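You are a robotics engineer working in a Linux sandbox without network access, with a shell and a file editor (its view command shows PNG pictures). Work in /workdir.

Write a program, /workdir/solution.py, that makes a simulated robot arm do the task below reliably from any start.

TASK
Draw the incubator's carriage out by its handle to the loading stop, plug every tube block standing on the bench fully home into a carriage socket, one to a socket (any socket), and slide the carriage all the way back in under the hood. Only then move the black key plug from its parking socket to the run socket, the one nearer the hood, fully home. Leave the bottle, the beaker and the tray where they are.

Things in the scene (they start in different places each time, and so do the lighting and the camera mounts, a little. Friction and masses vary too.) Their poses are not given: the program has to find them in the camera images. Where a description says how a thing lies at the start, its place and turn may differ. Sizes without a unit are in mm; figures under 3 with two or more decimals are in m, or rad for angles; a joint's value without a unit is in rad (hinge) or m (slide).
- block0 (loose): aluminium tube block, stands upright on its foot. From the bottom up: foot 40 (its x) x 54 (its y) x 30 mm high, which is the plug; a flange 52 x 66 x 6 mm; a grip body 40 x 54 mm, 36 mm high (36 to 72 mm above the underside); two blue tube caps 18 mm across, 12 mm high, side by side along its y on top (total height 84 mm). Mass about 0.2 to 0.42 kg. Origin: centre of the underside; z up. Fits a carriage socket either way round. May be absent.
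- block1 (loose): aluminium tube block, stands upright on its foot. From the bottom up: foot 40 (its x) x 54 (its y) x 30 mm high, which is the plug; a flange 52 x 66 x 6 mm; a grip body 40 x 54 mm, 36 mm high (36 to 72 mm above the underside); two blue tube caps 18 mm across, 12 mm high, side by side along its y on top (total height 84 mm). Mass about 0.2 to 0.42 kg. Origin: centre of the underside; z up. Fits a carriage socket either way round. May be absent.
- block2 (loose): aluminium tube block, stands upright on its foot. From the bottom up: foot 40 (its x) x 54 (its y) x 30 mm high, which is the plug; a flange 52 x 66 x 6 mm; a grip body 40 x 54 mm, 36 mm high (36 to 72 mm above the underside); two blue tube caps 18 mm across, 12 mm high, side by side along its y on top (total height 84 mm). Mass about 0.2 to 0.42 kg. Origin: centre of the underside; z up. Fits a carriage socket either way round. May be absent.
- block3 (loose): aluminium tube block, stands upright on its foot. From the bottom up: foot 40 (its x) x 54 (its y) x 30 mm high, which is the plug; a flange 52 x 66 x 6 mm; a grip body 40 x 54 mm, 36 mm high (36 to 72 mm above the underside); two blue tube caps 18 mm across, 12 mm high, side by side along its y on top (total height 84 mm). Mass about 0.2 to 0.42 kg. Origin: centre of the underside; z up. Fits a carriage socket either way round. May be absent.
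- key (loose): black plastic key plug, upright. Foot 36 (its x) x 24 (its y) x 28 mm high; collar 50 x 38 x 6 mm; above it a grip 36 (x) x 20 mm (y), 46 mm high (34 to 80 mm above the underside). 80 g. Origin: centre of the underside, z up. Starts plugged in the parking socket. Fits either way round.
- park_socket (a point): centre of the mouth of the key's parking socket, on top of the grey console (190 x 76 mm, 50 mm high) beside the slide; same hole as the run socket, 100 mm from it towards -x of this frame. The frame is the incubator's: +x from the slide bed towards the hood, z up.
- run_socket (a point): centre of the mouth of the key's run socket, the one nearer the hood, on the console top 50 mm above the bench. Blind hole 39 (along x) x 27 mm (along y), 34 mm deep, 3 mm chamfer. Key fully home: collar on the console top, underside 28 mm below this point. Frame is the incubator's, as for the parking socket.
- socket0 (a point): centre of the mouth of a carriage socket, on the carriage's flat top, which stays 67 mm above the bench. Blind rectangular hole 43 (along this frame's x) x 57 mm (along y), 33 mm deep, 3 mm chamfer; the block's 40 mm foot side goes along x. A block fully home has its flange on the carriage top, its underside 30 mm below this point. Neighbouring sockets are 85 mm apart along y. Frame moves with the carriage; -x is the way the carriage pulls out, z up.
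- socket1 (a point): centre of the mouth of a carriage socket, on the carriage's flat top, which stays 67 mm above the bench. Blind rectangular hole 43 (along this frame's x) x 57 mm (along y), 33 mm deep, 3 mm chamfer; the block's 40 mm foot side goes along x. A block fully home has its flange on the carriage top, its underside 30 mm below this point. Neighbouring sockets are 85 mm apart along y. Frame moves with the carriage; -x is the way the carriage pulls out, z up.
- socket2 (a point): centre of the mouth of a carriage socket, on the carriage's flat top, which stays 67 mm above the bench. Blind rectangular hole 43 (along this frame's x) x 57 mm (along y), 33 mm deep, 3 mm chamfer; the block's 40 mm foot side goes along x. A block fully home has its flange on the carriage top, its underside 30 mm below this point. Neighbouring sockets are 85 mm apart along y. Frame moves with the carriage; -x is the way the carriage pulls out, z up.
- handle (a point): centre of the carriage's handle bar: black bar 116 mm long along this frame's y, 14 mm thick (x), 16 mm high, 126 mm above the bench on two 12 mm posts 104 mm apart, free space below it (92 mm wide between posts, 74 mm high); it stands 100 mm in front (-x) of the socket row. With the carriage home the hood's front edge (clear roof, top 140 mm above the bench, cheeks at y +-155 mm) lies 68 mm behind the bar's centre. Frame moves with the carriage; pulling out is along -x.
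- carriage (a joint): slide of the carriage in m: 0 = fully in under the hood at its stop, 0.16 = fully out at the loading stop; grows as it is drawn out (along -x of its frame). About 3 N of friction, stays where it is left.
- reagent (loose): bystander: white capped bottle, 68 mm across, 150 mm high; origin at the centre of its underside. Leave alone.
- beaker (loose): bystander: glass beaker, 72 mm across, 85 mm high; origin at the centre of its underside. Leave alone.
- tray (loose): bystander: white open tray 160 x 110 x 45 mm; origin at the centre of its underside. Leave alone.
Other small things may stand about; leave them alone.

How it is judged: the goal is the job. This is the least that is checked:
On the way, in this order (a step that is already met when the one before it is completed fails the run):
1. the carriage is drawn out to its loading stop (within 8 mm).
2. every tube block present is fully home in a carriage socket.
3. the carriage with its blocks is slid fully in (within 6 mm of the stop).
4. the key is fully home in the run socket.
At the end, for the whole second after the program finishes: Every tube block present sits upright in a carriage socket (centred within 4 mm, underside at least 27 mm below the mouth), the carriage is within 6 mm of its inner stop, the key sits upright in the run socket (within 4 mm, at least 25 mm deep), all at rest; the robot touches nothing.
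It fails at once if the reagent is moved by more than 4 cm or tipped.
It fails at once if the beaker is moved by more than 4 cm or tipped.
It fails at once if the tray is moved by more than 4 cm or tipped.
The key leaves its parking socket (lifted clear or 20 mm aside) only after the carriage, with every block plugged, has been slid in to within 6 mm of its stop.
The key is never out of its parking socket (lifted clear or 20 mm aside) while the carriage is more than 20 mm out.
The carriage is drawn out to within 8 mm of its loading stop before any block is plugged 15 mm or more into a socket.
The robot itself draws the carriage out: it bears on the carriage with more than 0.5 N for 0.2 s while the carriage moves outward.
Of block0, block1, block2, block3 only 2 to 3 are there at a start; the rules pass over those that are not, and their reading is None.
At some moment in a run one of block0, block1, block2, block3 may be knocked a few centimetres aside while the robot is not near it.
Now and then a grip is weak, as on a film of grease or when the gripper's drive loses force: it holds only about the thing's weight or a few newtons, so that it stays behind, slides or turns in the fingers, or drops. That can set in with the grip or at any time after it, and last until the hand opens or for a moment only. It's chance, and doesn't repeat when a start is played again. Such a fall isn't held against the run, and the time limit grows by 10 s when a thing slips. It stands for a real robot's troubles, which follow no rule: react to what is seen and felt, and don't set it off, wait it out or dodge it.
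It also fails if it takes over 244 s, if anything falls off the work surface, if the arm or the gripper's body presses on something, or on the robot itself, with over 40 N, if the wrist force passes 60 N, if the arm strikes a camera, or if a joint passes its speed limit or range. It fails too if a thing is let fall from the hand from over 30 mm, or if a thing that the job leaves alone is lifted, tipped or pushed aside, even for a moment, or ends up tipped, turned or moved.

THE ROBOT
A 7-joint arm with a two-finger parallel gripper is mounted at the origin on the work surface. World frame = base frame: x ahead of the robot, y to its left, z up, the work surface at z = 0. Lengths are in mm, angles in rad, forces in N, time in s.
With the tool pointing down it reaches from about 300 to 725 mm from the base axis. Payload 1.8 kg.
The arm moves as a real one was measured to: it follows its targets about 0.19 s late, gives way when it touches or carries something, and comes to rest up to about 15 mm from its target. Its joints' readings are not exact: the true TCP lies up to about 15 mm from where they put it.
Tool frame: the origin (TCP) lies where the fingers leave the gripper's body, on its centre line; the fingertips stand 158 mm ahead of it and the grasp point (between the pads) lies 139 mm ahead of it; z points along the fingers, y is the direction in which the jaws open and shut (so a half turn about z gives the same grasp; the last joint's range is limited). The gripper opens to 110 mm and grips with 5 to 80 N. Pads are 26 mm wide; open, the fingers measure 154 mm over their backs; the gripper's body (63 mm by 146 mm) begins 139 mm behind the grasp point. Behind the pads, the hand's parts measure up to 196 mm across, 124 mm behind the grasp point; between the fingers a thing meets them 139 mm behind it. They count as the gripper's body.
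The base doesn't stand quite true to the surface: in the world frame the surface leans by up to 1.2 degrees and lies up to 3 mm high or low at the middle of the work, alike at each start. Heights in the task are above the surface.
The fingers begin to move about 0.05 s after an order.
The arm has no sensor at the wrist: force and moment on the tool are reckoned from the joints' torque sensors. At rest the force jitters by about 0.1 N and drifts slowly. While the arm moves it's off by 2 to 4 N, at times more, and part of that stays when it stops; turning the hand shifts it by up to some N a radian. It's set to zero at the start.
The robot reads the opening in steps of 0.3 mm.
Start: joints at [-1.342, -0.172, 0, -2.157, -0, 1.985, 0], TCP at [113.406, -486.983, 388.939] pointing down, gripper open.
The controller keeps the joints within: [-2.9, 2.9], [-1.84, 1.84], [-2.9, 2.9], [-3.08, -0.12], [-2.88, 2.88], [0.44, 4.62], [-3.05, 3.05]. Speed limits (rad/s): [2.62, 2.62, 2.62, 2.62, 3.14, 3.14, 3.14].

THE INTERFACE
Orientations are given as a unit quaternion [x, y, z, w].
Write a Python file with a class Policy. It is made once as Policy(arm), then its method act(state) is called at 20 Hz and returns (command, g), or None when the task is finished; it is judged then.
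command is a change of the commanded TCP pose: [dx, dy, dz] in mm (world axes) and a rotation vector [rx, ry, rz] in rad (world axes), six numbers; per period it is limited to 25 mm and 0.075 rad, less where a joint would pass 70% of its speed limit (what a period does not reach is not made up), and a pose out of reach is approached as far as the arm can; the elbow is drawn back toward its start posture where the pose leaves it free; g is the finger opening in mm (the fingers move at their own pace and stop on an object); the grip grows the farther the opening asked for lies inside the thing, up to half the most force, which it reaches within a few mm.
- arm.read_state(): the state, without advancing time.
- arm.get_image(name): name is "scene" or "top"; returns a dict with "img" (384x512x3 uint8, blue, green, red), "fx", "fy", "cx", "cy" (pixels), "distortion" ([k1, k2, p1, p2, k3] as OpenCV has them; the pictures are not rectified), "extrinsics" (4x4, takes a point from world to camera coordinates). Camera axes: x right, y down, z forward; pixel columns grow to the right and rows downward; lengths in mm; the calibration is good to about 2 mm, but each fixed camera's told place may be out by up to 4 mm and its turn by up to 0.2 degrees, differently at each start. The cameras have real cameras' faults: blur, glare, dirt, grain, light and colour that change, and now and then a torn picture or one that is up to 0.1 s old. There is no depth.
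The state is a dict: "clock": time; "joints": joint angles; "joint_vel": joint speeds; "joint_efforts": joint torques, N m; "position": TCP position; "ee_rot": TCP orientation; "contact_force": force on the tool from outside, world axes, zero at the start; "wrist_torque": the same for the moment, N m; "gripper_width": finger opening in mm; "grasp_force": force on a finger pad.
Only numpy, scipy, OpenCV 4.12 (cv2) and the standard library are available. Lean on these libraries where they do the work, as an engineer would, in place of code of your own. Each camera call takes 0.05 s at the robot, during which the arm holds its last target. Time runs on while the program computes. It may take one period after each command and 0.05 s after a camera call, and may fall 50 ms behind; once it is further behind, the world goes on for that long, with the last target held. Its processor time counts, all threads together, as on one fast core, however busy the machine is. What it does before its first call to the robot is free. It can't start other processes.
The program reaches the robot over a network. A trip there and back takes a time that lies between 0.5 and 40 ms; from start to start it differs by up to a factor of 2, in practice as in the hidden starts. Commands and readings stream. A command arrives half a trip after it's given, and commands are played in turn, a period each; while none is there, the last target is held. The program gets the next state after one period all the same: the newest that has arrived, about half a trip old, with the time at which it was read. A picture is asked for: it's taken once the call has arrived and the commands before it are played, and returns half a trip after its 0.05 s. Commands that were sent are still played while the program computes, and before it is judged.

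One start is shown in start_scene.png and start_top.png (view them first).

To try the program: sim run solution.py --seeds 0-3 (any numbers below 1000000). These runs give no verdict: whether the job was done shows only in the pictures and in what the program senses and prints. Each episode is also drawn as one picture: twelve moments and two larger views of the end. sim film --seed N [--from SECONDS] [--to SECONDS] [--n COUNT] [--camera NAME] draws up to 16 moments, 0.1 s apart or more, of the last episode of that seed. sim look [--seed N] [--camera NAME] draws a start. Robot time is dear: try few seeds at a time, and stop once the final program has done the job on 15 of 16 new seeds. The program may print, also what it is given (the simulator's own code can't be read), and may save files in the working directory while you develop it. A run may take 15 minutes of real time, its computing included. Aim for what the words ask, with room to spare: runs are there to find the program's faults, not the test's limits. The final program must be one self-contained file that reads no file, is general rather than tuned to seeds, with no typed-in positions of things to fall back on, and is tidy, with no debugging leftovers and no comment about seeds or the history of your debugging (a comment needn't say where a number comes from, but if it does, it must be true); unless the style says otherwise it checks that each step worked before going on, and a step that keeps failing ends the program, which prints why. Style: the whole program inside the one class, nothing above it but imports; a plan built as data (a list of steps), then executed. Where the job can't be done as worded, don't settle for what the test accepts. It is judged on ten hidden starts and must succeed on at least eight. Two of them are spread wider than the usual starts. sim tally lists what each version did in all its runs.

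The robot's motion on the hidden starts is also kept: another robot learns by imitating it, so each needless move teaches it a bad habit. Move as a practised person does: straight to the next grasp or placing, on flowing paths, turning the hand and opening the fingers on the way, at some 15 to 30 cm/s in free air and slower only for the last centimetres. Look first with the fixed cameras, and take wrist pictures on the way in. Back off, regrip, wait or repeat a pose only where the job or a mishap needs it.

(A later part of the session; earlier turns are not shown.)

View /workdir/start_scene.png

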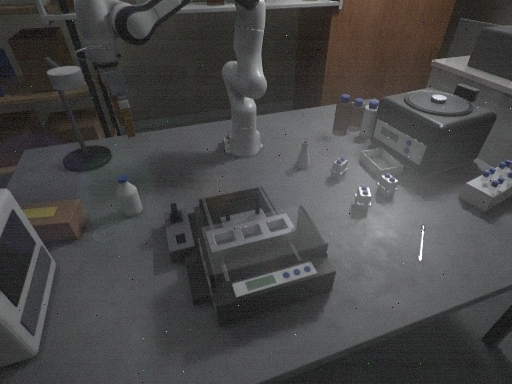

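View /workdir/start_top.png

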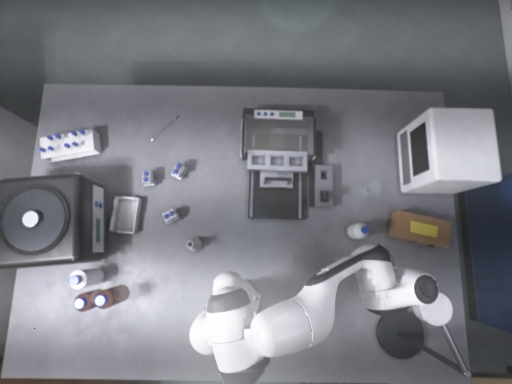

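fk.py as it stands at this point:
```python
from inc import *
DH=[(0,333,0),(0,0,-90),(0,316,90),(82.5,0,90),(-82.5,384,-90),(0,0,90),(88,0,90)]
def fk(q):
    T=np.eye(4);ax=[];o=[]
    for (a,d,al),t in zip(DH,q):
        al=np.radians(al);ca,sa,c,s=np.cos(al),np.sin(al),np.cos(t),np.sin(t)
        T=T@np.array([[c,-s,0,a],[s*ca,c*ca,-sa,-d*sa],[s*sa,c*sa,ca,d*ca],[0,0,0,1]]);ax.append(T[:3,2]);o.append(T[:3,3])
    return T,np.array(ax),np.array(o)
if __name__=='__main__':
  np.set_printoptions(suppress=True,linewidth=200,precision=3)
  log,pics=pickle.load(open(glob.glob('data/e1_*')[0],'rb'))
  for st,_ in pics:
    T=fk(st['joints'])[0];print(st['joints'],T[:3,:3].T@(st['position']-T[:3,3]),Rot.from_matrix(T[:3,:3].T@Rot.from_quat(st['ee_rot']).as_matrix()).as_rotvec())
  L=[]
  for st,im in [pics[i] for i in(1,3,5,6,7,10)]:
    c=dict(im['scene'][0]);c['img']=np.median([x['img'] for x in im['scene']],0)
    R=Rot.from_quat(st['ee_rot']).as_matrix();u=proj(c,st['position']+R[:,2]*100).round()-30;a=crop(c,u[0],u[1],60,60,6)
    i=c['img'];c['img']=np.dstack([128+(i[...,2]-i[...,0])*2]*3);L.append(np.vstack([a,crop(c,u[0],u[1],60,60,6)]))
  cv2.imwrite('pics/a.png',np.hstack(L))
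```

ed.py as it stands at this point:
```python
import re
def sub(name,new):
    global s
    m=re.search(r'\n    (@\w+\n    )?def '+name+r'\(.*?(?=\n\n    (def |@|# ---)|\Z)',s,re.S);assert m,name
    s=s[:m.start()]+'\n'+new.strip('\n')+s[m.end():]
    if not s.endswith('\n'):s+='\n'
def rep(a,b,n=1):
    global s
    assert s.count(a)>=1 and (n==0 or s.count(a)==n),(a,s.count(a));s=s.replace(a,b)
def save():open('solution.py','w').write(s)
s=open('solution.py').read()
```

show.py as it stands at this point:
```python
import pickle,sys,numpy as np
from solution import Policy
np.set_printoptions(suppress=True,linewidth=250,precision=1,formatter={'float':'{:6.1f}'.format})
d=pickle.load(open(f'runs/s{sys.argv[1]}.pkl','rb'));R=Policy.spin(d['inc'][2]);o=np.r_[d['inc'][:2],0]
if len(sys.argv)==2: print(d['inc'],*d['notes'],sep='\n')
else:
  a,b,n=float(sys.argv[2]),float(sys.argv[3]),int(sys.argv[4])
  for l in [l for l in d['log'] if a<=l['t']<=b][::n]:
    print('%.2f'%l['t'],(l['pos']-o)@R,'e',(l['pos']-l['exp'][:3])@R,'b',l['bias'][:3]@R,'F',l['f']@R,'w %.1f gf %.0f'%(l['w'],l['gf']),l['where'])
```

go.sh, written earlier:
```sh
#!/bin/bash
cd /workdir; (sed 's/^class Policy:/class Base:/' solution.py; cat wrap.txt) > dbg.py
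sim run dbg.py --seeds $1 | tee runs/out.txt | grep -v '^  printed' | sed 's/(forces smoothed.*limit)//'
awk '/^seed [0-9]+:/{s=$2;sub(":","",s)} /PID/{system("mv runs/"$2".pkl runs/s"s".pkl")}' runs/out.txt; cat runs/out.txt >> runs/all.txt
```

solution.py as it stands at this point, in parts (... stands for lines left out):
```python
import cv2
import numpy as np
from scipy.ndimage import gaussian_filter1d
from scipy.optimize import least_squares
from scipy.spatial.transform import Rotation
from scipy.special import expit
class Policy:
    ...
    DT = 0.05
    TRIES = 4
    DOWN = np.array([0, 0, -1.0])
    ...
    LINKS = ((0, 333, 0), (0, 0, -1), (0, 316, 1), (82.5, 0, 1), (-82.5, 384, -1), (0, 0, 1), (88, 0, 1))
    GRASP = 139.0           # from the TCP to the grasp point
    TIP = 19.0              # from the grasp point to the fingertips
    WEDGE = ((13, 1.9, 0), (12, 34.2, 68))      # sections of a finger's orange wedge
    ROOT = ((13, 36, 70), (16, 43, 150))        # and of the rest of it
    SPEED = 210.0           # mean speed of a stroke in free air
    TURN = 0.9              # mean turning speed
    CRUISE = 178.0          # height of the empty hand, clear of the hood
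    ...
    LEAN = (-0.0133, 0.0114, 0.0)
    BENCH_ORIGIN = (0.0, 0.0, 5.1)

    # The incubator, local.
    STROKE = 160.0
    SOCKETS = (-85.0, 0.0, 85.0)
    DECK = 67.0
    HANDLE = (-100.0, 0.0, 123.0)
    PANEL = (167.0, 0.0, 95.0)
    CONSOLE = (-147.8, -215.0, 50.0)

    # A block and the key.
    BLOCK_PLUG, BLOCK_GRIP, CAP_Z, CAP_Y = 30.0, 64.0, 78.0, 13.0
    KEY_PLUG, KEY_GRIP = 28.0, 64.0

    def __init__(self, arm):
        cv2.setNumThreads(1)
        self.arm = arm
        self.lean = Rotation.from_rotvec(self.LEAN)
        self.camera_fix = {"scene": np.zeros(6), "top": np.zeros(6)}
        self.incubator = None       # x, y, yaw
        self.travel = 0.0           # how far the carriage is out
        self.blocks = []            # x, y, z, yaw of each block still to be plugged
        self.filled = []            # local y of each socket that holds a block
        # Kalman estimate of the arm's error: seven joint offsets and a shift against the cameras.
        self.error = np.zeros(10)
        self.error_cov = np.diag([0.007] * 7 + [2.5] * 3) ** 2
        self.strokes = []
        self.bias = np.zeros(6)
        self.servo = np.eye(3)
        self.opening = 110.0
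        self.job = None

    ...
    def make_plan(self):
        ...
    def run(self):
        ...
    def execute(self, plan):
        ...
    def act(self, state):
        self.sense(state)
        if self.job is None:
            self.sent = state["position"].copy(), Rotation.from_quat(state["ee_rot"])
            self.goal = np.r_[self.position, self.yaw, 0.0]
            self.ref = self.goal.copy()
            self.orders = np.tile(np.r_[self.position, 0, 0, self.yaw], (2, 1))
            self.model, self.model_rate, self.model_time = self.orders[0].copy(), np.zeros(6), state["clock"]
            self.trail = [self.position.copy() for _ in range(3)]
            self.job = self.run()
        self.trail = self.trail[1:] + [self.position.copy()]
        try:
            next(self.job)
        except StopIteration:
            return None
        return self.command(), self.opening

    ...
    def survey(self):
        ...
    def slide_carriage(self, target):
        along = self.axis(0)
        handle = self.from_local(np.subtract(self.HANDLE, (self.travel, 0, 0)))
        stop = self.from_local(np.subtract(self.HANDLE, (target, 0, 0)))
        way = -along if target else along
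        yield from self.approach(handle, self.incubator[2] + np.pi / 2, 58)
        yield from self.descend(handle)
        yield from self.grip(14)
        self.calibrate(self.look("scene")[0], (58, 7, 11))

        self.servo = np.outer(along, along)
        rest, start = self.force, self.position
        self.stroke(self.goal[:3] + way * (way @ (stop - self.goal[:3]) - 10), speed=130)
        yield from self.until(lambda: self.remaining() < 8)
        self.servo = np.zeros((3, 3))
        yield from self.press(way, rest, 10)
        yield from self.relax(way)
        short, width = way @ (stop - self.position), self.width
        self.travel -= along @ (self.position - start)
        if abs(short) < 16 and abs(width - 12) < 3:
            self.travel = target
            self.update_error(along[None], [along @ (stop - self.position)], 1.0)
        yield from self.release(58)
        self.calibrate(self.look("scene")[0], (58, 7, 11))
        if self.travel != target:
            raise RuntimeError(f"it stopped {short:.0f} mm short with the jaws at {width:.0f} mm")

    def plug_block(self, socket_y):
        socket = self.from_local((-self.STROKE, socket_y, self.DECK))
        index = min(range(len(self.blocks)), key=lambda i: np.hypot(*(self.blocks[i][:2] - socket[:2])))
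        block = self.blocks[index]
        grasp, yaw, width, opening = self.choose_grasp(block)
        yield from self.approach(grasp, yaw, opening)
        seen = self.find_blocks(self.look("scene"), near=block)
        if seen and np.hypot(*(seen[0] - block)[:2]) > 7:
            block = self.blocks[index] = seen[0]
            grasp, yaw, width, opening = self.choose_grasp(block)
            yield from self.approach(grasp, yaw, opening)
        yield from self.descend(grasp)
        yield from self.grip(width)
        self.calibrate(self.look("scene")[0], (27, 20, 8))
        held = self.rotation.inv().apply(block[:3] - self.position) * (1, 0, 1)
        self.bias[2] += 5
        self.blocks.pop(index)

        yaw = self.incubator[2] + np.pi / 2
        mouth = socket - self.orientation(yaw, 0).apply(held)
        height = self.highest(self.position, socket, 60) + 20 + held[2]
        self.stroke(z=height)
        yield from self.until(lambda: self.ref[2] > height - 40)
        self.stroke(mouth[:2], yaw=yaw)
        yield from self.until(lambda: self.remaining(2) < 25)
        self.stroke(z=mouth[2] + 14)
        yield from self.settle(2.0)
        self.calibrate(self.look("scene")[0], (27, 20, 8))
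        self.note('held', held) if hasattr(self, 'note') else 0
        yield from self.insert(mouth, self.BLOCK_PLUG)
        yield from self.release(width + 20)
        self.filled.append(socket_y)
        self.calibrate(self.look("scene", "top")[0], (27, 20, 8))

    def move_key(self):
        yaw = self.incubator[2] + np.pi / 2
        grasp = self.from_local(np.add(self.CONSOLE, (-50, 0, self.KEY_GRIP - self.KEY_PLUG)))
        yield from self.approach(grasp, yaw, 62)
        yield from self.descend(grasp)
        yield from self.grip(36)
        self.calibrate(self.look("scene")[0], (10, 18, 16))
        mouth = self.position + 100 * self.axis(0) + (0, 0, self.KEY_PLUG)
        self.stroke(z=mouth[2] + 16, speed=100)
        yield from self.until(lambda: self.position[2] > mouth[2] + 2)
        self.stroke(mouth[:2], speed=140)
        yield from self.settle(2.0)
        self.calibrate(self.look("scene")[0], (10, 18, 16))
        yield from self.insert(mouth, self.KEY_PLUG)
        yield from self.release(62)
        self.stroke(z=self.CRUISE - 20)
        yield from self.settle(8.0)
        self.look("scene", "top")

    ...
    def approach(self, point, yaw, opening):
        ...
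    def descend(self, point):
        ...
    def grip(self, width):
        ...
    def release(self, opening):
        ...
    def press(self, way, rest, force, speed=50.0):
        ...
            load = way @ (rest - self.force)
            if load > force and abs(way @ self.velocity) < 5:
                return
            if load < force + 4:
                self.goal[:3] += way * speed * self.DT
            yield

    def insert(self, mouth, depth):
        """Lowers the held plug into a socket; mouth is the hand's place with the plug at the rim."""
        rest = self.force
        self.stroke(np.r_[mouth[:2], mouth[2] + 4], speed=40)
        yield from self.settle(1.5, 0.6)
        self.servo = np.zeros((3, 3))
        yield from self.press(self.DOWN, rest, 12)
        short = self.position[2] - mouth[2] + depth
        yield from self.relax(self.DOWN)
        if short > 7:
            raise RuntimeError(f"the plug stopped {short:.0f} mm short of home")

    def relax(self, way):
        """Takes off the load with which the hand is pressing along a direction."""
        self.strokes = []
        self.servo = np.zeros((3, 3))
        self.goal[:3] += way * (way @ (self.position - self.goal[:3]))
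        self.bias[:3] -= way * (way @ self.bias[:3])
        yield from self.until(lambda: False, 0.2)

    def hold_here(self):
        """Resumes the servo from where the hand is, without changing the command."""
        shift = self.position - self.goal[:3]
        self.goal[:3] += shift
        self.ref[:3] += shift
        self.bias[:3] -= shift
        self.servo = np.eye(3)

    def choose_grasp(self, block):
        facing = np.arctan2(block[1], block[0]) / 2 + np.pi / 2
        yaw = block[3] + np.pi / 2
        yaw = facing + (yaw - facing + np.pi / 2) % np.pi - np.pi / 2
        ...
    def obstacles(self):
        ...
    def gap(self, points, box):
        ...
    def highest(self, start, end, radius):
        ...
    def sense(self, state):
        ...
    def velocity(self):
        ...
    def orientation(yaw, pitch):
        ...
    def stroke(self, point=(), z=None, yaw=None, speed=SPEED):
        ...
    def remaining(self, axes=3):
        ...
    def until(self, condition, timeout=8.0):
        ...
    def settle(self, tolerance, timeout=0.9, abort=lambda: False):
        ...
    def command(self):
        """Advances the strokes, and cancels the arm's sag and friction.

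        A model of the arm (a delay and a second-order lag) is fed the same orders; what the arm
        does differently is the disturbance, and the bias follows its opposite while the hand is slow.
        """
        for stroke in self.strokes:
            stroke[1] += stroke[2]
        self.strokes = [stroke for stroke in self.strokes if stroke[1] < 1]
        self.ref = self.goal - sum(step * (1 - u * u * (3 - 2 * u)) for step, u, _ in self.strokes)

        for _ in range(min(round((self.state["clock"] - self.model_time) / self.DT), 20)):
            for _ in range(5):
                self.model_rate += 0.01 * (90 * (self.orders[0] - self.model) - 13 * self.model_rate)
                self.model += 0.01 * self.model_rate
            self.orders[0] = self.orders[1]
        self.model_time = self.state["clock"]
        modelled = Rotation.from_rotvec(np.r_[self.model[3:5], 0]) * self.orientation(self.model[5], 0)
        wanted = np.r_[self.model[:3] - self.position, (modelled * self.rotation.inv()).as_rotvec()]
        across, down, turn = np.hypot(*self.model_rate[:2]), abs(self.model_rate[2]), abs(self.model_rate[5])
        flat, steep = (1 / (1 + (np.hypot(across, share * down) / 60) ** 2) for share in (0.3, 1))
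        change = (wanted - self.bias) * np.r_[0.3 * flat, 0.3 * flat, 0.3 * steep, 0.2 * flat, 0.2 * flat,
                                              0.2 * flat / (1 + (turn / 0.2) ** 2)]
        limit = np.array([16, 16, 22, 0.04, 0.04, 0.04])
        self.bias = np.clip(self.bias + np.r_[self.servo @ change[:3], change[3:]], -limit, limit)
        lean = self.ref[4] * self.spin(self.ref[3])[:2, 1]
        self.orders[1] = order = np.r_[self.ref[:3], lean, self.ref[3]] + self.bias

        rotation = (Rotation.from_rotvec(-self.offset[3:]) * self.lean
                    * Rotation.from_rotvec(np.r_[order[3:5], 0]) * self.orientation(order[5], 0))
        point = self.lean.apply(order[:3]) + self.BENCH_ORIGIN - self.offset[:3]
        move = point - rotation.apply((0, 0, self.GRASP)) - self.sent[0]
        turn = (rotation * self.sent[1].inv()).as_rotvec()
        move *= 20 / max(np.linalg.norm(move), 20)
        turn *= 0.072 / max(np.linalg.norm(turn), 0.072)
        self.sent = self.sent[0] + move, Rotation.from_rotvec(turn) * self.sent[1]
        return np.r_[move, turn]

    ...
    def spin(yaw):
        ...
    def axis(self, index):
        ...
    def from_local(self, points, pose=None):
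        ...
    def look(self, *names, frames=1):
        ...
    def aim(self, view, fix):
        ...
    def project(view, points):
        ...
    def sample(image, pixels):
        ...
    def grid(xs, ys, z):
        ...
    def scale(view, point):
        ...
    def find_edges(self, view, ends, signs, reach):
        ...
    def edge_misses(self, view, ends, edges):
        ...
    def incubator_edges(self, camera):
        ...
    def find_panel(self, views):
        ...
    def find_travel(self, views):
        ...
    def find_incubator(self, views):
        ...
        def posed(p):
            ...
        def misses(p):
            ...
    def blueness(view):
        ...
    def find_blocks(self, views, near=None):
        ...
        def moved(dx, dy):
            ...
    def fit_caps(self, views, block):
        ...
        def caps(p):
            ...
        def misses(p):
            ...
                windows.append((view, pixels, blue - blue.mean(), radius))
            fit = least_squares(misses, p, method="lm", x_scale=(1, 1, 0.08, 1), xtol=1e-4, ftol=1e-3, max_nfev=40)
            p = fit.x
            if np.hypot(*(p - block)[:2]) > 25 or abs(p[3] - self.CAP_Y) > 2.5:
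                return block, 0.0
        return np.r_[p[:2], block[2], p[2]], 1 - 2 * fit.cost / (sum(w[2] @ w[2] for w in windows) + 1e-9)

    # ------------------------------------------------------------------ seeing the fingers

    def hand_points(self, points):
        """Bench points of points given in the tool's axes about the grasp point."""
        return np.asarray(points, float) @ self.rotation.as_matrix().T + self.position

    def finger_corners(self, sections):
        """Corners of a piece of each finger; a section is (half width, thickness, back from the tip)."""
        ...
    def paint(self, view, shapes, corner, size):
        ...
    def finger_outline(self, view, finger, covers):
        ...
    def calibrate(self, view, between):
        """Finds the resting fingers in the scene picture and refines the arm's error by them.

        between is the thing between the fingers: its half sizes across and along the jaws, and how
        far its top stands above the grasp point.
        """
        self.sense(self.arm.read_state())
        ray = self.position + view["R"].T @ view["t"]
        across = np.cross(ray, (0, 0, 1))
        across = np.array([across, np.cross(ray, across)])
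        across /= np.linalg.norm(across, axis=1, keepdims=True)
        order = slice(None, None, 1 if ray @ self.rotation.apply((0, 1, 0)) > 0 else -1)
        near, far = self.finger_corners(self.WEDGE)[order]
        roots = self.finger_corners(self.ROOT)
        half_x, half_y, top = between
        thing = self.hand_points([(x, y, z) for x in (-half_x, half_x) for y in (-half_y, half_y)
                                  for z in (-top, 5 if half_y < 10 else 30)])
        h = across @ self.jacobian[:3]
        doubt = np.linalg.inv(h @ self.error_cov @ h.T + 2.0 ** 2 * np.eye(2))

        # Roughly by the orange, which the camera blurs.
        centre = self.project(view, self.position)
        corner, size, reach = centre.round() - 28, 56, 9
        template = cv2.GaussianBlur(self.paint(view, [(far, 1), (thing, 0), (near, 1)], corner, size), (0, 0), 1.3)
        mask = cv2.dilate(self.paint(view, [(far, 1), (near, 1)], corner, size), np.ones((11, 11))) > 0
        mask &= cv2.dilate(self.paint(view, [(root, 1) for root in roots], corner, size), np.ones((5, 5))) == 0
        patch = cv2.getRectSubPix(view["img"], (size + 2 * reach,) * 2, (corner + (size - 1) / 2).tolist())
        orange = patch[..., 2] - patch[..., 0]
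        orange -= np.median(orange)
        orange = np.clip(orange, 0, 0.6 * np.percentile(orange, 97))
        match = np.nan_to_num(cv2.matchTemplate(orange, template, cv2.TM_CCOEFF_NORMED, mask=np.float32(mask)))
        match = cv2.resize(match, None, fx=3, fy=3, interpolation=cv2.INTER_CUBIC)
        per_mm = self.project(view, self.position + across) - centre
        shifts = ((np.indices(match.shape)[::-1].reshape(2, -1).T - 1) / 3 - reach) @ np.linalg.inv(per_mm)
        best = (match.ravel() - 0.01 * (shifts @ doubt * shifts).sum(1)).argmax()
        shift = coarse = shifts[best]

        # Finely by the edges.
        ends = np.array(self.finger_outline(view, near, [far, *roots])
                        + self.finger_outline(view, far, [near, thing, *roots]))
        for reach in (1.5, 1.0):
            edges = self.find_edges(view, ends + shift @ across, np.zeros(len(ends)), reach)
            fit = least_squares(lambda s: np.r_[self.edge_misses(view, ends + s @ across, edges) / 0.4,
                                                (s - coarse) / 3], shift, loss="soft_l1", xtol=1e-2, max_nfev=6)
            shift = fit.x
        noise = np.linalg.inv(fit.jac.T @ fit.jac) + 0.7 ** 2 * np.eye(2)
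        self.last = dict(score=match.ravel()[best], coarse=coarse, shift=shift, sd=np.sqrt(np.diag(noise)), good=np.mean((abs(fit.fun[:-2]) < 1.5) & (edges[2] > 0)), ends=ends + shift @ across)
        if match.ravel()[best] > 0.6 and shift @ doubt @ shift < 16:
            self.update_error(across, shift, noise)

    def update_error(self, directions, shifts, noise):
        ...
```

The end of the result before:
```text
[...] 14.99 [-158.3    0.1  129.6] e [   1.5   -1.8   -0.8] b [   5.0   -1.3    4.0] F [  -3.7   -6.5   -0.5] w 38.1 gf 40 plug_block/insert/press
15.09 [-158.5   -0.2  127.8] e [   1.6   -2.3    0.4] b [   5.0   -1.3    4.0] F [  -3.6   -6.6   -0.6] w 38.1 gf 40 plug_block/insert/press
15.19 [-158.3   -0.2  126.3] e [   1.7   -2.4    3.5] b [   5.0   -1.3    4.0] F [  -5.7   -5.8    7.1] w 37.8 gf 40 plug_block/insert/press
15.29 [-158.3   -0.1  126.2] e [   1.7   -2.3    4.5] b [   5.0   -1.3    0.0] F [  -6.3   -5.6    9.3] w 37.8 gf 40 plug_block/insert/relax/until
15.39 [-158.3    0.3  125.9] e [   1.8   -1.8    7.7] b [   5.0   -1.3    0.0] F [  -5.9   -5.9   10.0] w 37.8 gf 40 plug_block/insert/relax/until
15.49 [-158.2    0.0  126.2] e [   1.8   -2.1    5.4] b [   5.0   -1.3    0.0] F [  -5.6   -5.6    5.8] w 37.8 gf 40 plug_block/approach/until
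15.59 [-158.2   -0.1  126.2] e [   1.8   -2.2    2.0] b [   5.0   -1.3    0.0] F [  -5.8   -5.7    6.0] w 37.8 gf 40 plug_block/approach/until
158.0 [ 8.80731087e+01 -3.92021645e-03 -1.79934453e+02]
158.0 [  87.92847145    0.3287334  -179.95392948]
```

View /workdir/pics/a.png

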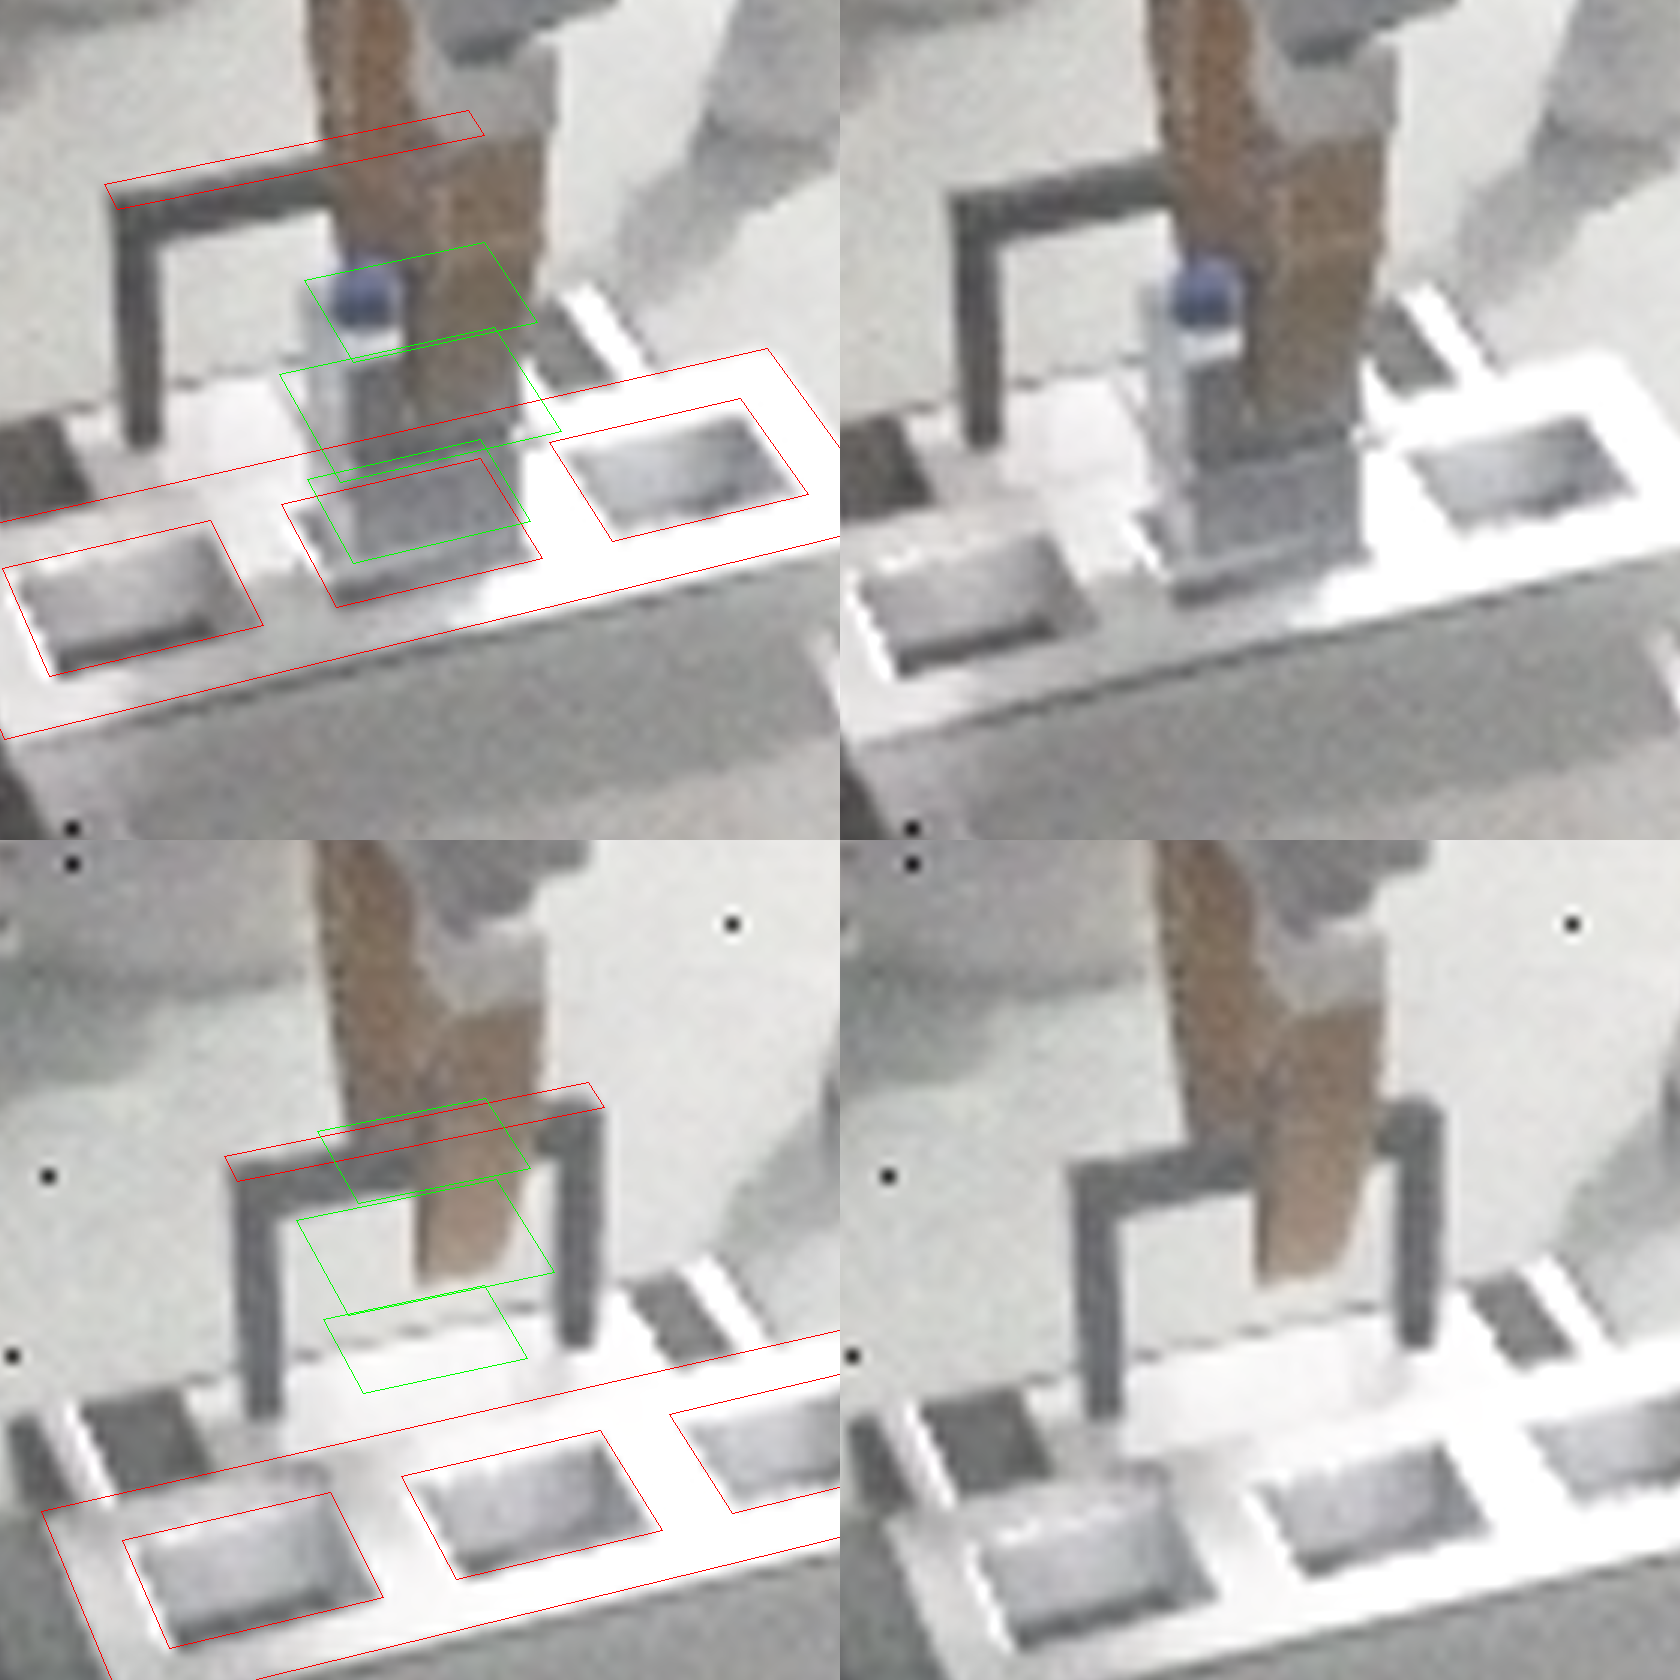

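```bash
cd /workdir; cat > sid2.py <<'E'
from fk import *
np.set_printoptions(suppress=True,linewidth=200,precision=2)
log,pics=pickle.load(open(glob.glob('data/e1_*')[0],'rb'))
t=np.array([l[0]['clock'] for l in log]);ti=np.r_[t[1:]-.05,t[-1]]
U=np.array([np.r_[l[1]-[0,0,139],l[2]] for l in log]);Q=np.array([l[0]['joints'] for l in log])
Rm=Rot.from_quat([l[0]['ee_rot'] for l in log]);X=np.array([l[0]['position'] for l in log])+Rm.apply([0,0,139])
J=[]
for q,x in zip(Q,X):
    T,ax,o=fk(q);J.append(np.r_[np.cross(ax,x-o).T,ax.T*300])
J=np.array(J);m=(t>1)&~((t>27.5)&(t<31))
Qd=np.array([l[0]['joint_vel'] for l in log]);Qdd=np.gradient(gaussian_filter1d(Qd,1,axis=0),t,axis=0)
for d in(.05,.1,.15,.2):
  for eps in(.0005,.002,.005):
    u=np.array([np.interp(t-d,ti,U[:,a]) for a in range(4)]).T
    E=np.c_[X-u[:,:3],300*(Rm*Rot.from_euler('ZYX',np.c_[u[:,3],0*t,0*t+np.pi]).inv()).as_rotvec()]
    S=np.zeros_like(Q)
    for i in range(1,len(t)):
        dq=Q[i]-Q[i-1];k=np.exp(-abs(dq)/eps);S[i]=S[i-1]*k+(1-k)*np.sign(dq)
    A=np.concatenate([J*S[:,None]/1000,J*Qd[:,None],J*Qdd[:,None],J/1000],2)
    c=np.linalg.lstsq(A[m].reshape(-1,28),E[m].ravel())[0];r=E-A@c;slow=m&(abs(Qd).max(1)<.03)
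    print(d,eps,r[m].std(0),r[slow].std(0),E[slow].std(0))
    if eps==.002:print(c.reshape(4,7))
E
python3 sid2.py
```

```text
0.05 0.0005 [3.04 1.9  2.82 1.79 2.53 1.68] [1.77 1.56 1.82 1.08 2.05 1.4 ] [2.3  2.73 3.3  2.11 3.43 2.33]
0.05 0.002 [3.06 1.99 2.86 1.88 2.53 1.96] [1.79 1.65 1.9  1.14 1.99 1.79] [2.3  2.73 3.3  2.11 3.43 2.33]
[[-0.07 -1.24  2.68 -1.63 -7.76 -6.51 -8.65]
 [-0.18 -0.25 -0.21 -0.24 -0.24 -0.27 -0.21]
 [-0.01 -0.03 -0.01 -0.02 -0.01 -0.02 -0.01]
 [ 2.48  6.14 -2.17  3.5  -0.72 -2.98  5.91]]
0.05 0.005 [3.11 2.07 2.87 1.96 2.52 2.09] [1.86 1.69 1.91 1.17 1.87 1.95] [2.3  2.73 3.3  2.11 3.43 2.33]
0.1 0.0005 [2.78 1.7  2.44 1.71 2.43 1.53] [1.67 1.41 1.56 1.03 1.98 1.4 ] [2.25 2.59 2.72 2.11 3.43 2.3 ]
0.1 0.002 [2.8  1.79 2.47 1.81 2.43 1.83] [1.69 1.49 1.64 1.1  1.93 1.81] [2.25 2.59 2.72 2.11 3.43 2.3 ]
[[-0.36 -1.18  2.49 -1.75 -7.86 -6.92 -8.94]
 [-0.13 -0.21 -0.16 -0.2  -0.19 -0.23 -0.16]
 [-0.01 -0.02 -0.   -0.02 -0.01 -0.01 -0.  ]
 [ 2.48  5.9  -2.08  3.01 -0.78 -2.75  6.02]]
0.1 0.005 [2.86 1.87 2.49 1.89 2.43 1.97] [1.77 1.54 1.66 1.13 1.81 1.96] [2.25 2.59 2.72 2.11 3.43 2.3 ]
0.15 0.0005 [2.65 1.59 2.26 1.64 2.35 1.43] [1.69 1.34 1.48 1.   1.93 1.41] [2.26 2.53 2.34 2.11 3.43 2.3 ]
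0.15 0.002 [2.67 1.69 2.28 1.75 2.36 1.76] [1.71 1.42 1.57 1.07 1.88 1.84] [2.26 2.53 2.34 2.11 3.43 2.3 ]
[[-0.65 -1.14  2.24 -1.81 -8.02 -7.23 -9.25]
 [-0.08 -0.16 -0.11 -0.15 -0.15 -0.18 -0.11]
 [-0.   -0.01  0.   -0.01 -0.   -0.01  0.  ]
 [ 2.41  5.71 -1.95  2.63 -0.85 -2.53  6.16]]
0.15 0.005 [2.73 1.77 2.3  1.83 2.35 1.91] [1.79 1.46 1.59 1.11 1.76 1.99] [2.26 2.53 2.34 2.11 3.43 2.3 ]
0.2 0.0005 [2.6  1.54 2.19 1.58 2.29 1.37] [1.72 1.32 1.44 0.99 1.88 1.42] [2.25 2.49 2.05 2.11 3.43 2.3 ]
0.2 0.002 [2.61 1.63 2.21 1.69 2.3  1.72] [1.74 1.38 1.54 1.06 1.84 1.86] [2.25 2.49 2.05 2.11 3.43 2.3 ]
[[-0.91 -1.11  1.98 -1.83 -8.24 -7.45 -9.54]
 [-0.03 -0.11 -0.06 -0.1  -0.09 -0.13 -0.06]
 [ 0.   -0.01  0.   -0.   -0.   -0.    0.01]
 [ 2.29  5.59 -1.79  2.38 -0.92 -2.36  6.31]]
0.2 0.005 [2.68 1.71 2.23 1.77 2.29 1.87] [1.82 1.42 1.56 1.1  1.71 2.02] [2.25 2.49 2.05 2.11 3.43 2.3 ]
```

```bash
cd /workdir; cat > p2.py <<'E'
from ed import *
rep('''            self.orders = np.tile(np.r_[self.position, 0, 0, self.yaw], (2, 1))
            self.model, self.model_rate, self.model_time = self.orders[0].copy(), np.zeros(6), state["clock"]
''','''            self.orders = np.tile(self.goal[:4], (2, 1))
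            self.model, self.model_rate, self.model_time = self.goal[:4].copy(), np.zeros(4), state["clock"]
''')
rep("self.bias = np.zeros(6)","self.bias = np.zeros(4)")
a=s.index("        modelled = Rot");b=s.index("        point = self.lean.apply(order")
s=s[:a]+'''        change = self.model - np.r_[self.position, self.yaw] - self.bias
        change[3] = (change[3] + np.pi) % (2 * np.pi) - np.pi
        across, down, turn = np.hypot(*self.model_rate[:2]), self.model_rate[2], self.model_rate[3]
        haste = np.r_[[np.hypot(across, 0.3 * down) / 35] * 2, np.hypot(across, down) / 50, turn / 0.1]
        change *= 0.25 / (1 + haste ** 2)
        limit = np.array([16, 16, 22, 0.04])
        self.bias = np.clip(self.bias + np.r_[self.servo @ change[:3], change[3]], -limit, limit)
        self.orders[1] = order = self.ref[:4] + self.bias

        rotation = Rotation.from_rotvec(-self.offset[3:]) * self.lean * self.orientation(order[3], self.ref[4])
'''+s[b:]
# origin of the local frame
rep("PANEL = (167.0","PANEL = (165.0");rep("(-147.8, -215.0","(-149.8, -215.0");rep("-253.2","-255.2",0)
sub('press','''
    def press(self, way, rest, force, arrived=lambda: False):
        """Advances along a direction until the hand stands against the force, or has arrived and stands."""
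        standing = 0
        for _ in range(80):
            load = way @ (rest - self.force)
            standing = standing + 1 if abs(way @ self.velocity) < 5 and load > 0.85 * force else 0
            if standing > 3 or arrived() and load > 9 and abs(way @ self.velocity) < 8:
                return
            self.goal[:3] += way * np.clip(4 * (force - load), -30, 50) * self.DT
            yield
''')
rep("self.press(way, rest, 10)","self.press(way, rest, 16, lambda: way @ (stop - self.position) < 5)")
sub('insert','''
    def insert(self, mouth, depth):
        """Lowers the held plug into a socket; mouth is the hand's place with the plug at the rim."""
        rest = self.force

        def short():
            return self.position[2] - mouth[2] + depth

        for attempt, (dx, dy) in enumerate(self.PROBES):
            aim = mouth + dx * self.axis(0) + dy * self.axis(1)
            if attempt:
                self.hold_here()
                self.stroke(z=self.position[2] + short() * 0 + 6, speed=60)
                yield from self.until(lambda: not self.strokes)
                self.stroke(aim[:2])
                yield from self.settle(2.0)
            self.stroke(aim, speed=40)
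            yield from self.until(lambda: self.position[2] < mouth[2] + 4 or self.force[2] - rest[2] > 6, 1.0)
            self.servo = np.zeros((3, 3))
            yield from self.press(self.DOWN, rest, 22, lambda: short() < 6)
            self.note('pressed', dx, dy, 'short %.1f' % short(), 'at', self.loc(self.position), 'aim', self.loc(aim)) if hasattr(self, 'note') else 0
            left = short()
            yield from self.relax(self.DOWN)
            if left < 8:
                return
        raise RuntimeError(f"the plug stopped {left:.0f} mm short of home")
''')
rep("    TRIES = 4\n","    TRIES = 4\n    PROBES = ((0, 0), (0, 5), (0, -5), (5, 0), (-5, 0))\n")
rep('''        self.calibrate(self.look("scene")[0], (27, 20, 8))
        self.note('held', held) if hasattr(self, 'note') else 0
''','''        seen = self.find_held(self.look("scene")[0], held)
        self.note('held', held, seen) if hasattr(self, 'note') else 0
        held = held if seen is None else seen
        mouth = socket - self.rotation.apply(held)
''')
rep('''        self.calibrate(self.look("scene")[0], (10, 18, 16))
        yield from self.insert''','''        yield from self.insert''')
rep('''            self.update_error(across, shift, noise)''','''            used = 2 if half_y < 10 else 1
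            self.update_error(across[:used], shift[:used], noise[:used, :used])''')
rep("[along @ (stop - self.position)], 1.0)","[along @ (stop - self.position)], 1.0)")
rep('''    # ------------------------------------------------------------------ seeing the fingers
''','''    def find_held(self, view, held):
        """Where the held block's underside is in the tool's axes, by what shows of its caps; or None."""
        self.sense(self.arm.read_state())
        corner, size = self.project(view, self.position).round() - 16, 32
        towards = self.position + view["R"].T @ view["t"]
        near = 0 if towards @ self.rotation.apply((0, 1, 0)) > 0 else 1
        pieces = self.finger_corners(self.WEDGE), self.finger_corners(self.ROOT)
        hidden = self.paint(view, [(piece[near], 1) for piece in pieces], corner, size)
        body = self.hand_points(held + np.mgrid[-27:28:54, -20:21:40, -72:1:72].reshape(3, -1).T)
        orange = self.paint(view, [(pieces[0][1 - near], 1), (body, 0), (pieces[0][near], 1)], corner, size)
        background = np.linalg.qr(np.c_[np.ones(size * size), cv2.GaussianBlur(orange, (0, 0), 1.3).ravel()])[0]
        blue = cv2.getRectSubPix(self.blueness(view), (size, size), (corner + (size - 1) / 2).tolist()).ravel()
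        blue = np.maximum(blue, -0.03)
        blue = blue - background @ (background.T @ blue)
        pixels = np.float32(np.indices((size, size))[::-1].reshape(2, -1).T + corner)
        radius = 9 * self.scale(view, self.position)
        best = held
        for spans in (np.s_[-12:12.1:2, :1, -10:30:2.5], np.s_[-2:2.1:0.5, :1, -2:2.1:1]):
            places = best + np.mgrid[spans].reshape(3, -1).T
            cover = 0
            for side in (-1, 1):
                cap = np.float32(self.project(view, self.hand_points(places + (side * self.CAP_Y, 0, -self.CAP_Z))))
                distance = np.hypot(pixels[:, 0] - cap[:, :1], pixels[:, 1] - cap[:, 1:])
                cover = np.maximum(cover, np.clip(0.5 + (radius - distance) / 2, 0, 1))
            cover = cover * (1 - hidden.ravel())
            cover = cover - cover @ background @ background.T
            match = cover @ blue / (np.linalg.norm(cover, axis=1) * np.linalg.norm(blue) + 1e-9)
            best = places[match.argmax()]
        self.last = dict(score=match.max(), held=held, best=best)
        return best if match.max() > 0.55 else None

    # ------------------------------------------------------------------ seeing the fingers
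''')
rep("self.note('held', held, seen)","self.note('held', held, self.last)")
save()
E
python3 p2.py; sed -i 's/if len(d)==1:s.note/if np.ndim(n)==0:s.note/' wrap.txt; ./go.sh 6;  python3 show.py 6
```

```text
seed 6: ran (1.3 s)
  peaks : {'wrist_N': 0.07, 'joint_speed': 0.0}
    Traceback (most recent call last):
      File "/workdir/dbg.py", line 809, in act
        try: r=super().act(st)
               ~~~~~~~~~~~^^^^
      File "/workdir/dbg.py", line 111, in act
        return self.command(), self.opening
               ~~~~~~~~~~~~^^
      File "/workdir/dbg.py", line 392, in command
        modelled = Rotation.from_rotvec(np.r_[self.model[3:5], 0]) * self.orientation(self.model[5], 0)
                   ~~~~~~~~~~~~~~~~~~~~^^^^^^^^^^^^^^^^^^^^^^^^^^^
      File "scipy/spatial/transform/_rotation.pyx", line 1280, in scipy.spatial.transform._rotation.Rotation.from_rotvec
    ValueError: Expected `rot_vec` to have shape (3,) or (N, 3), got (2,)
    PID 17488 dq [0. 0. 0. 0. 0. 0. 0.] [0. 0. 0.]
1 run
Traceback (most recent call last):
  File "/workdir/show.py", line 4, in <module>
    d=pickle.load(open(f'runs/s{sys.argv[1]}.pkl','rb'));R=Policy.spin(d['inc'][2]);o=np.r_[d['inc'][:2],0]
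                                                                       ~~~~~~~~^^^
TypeError: 'NoneType' object is not subscriptable
```

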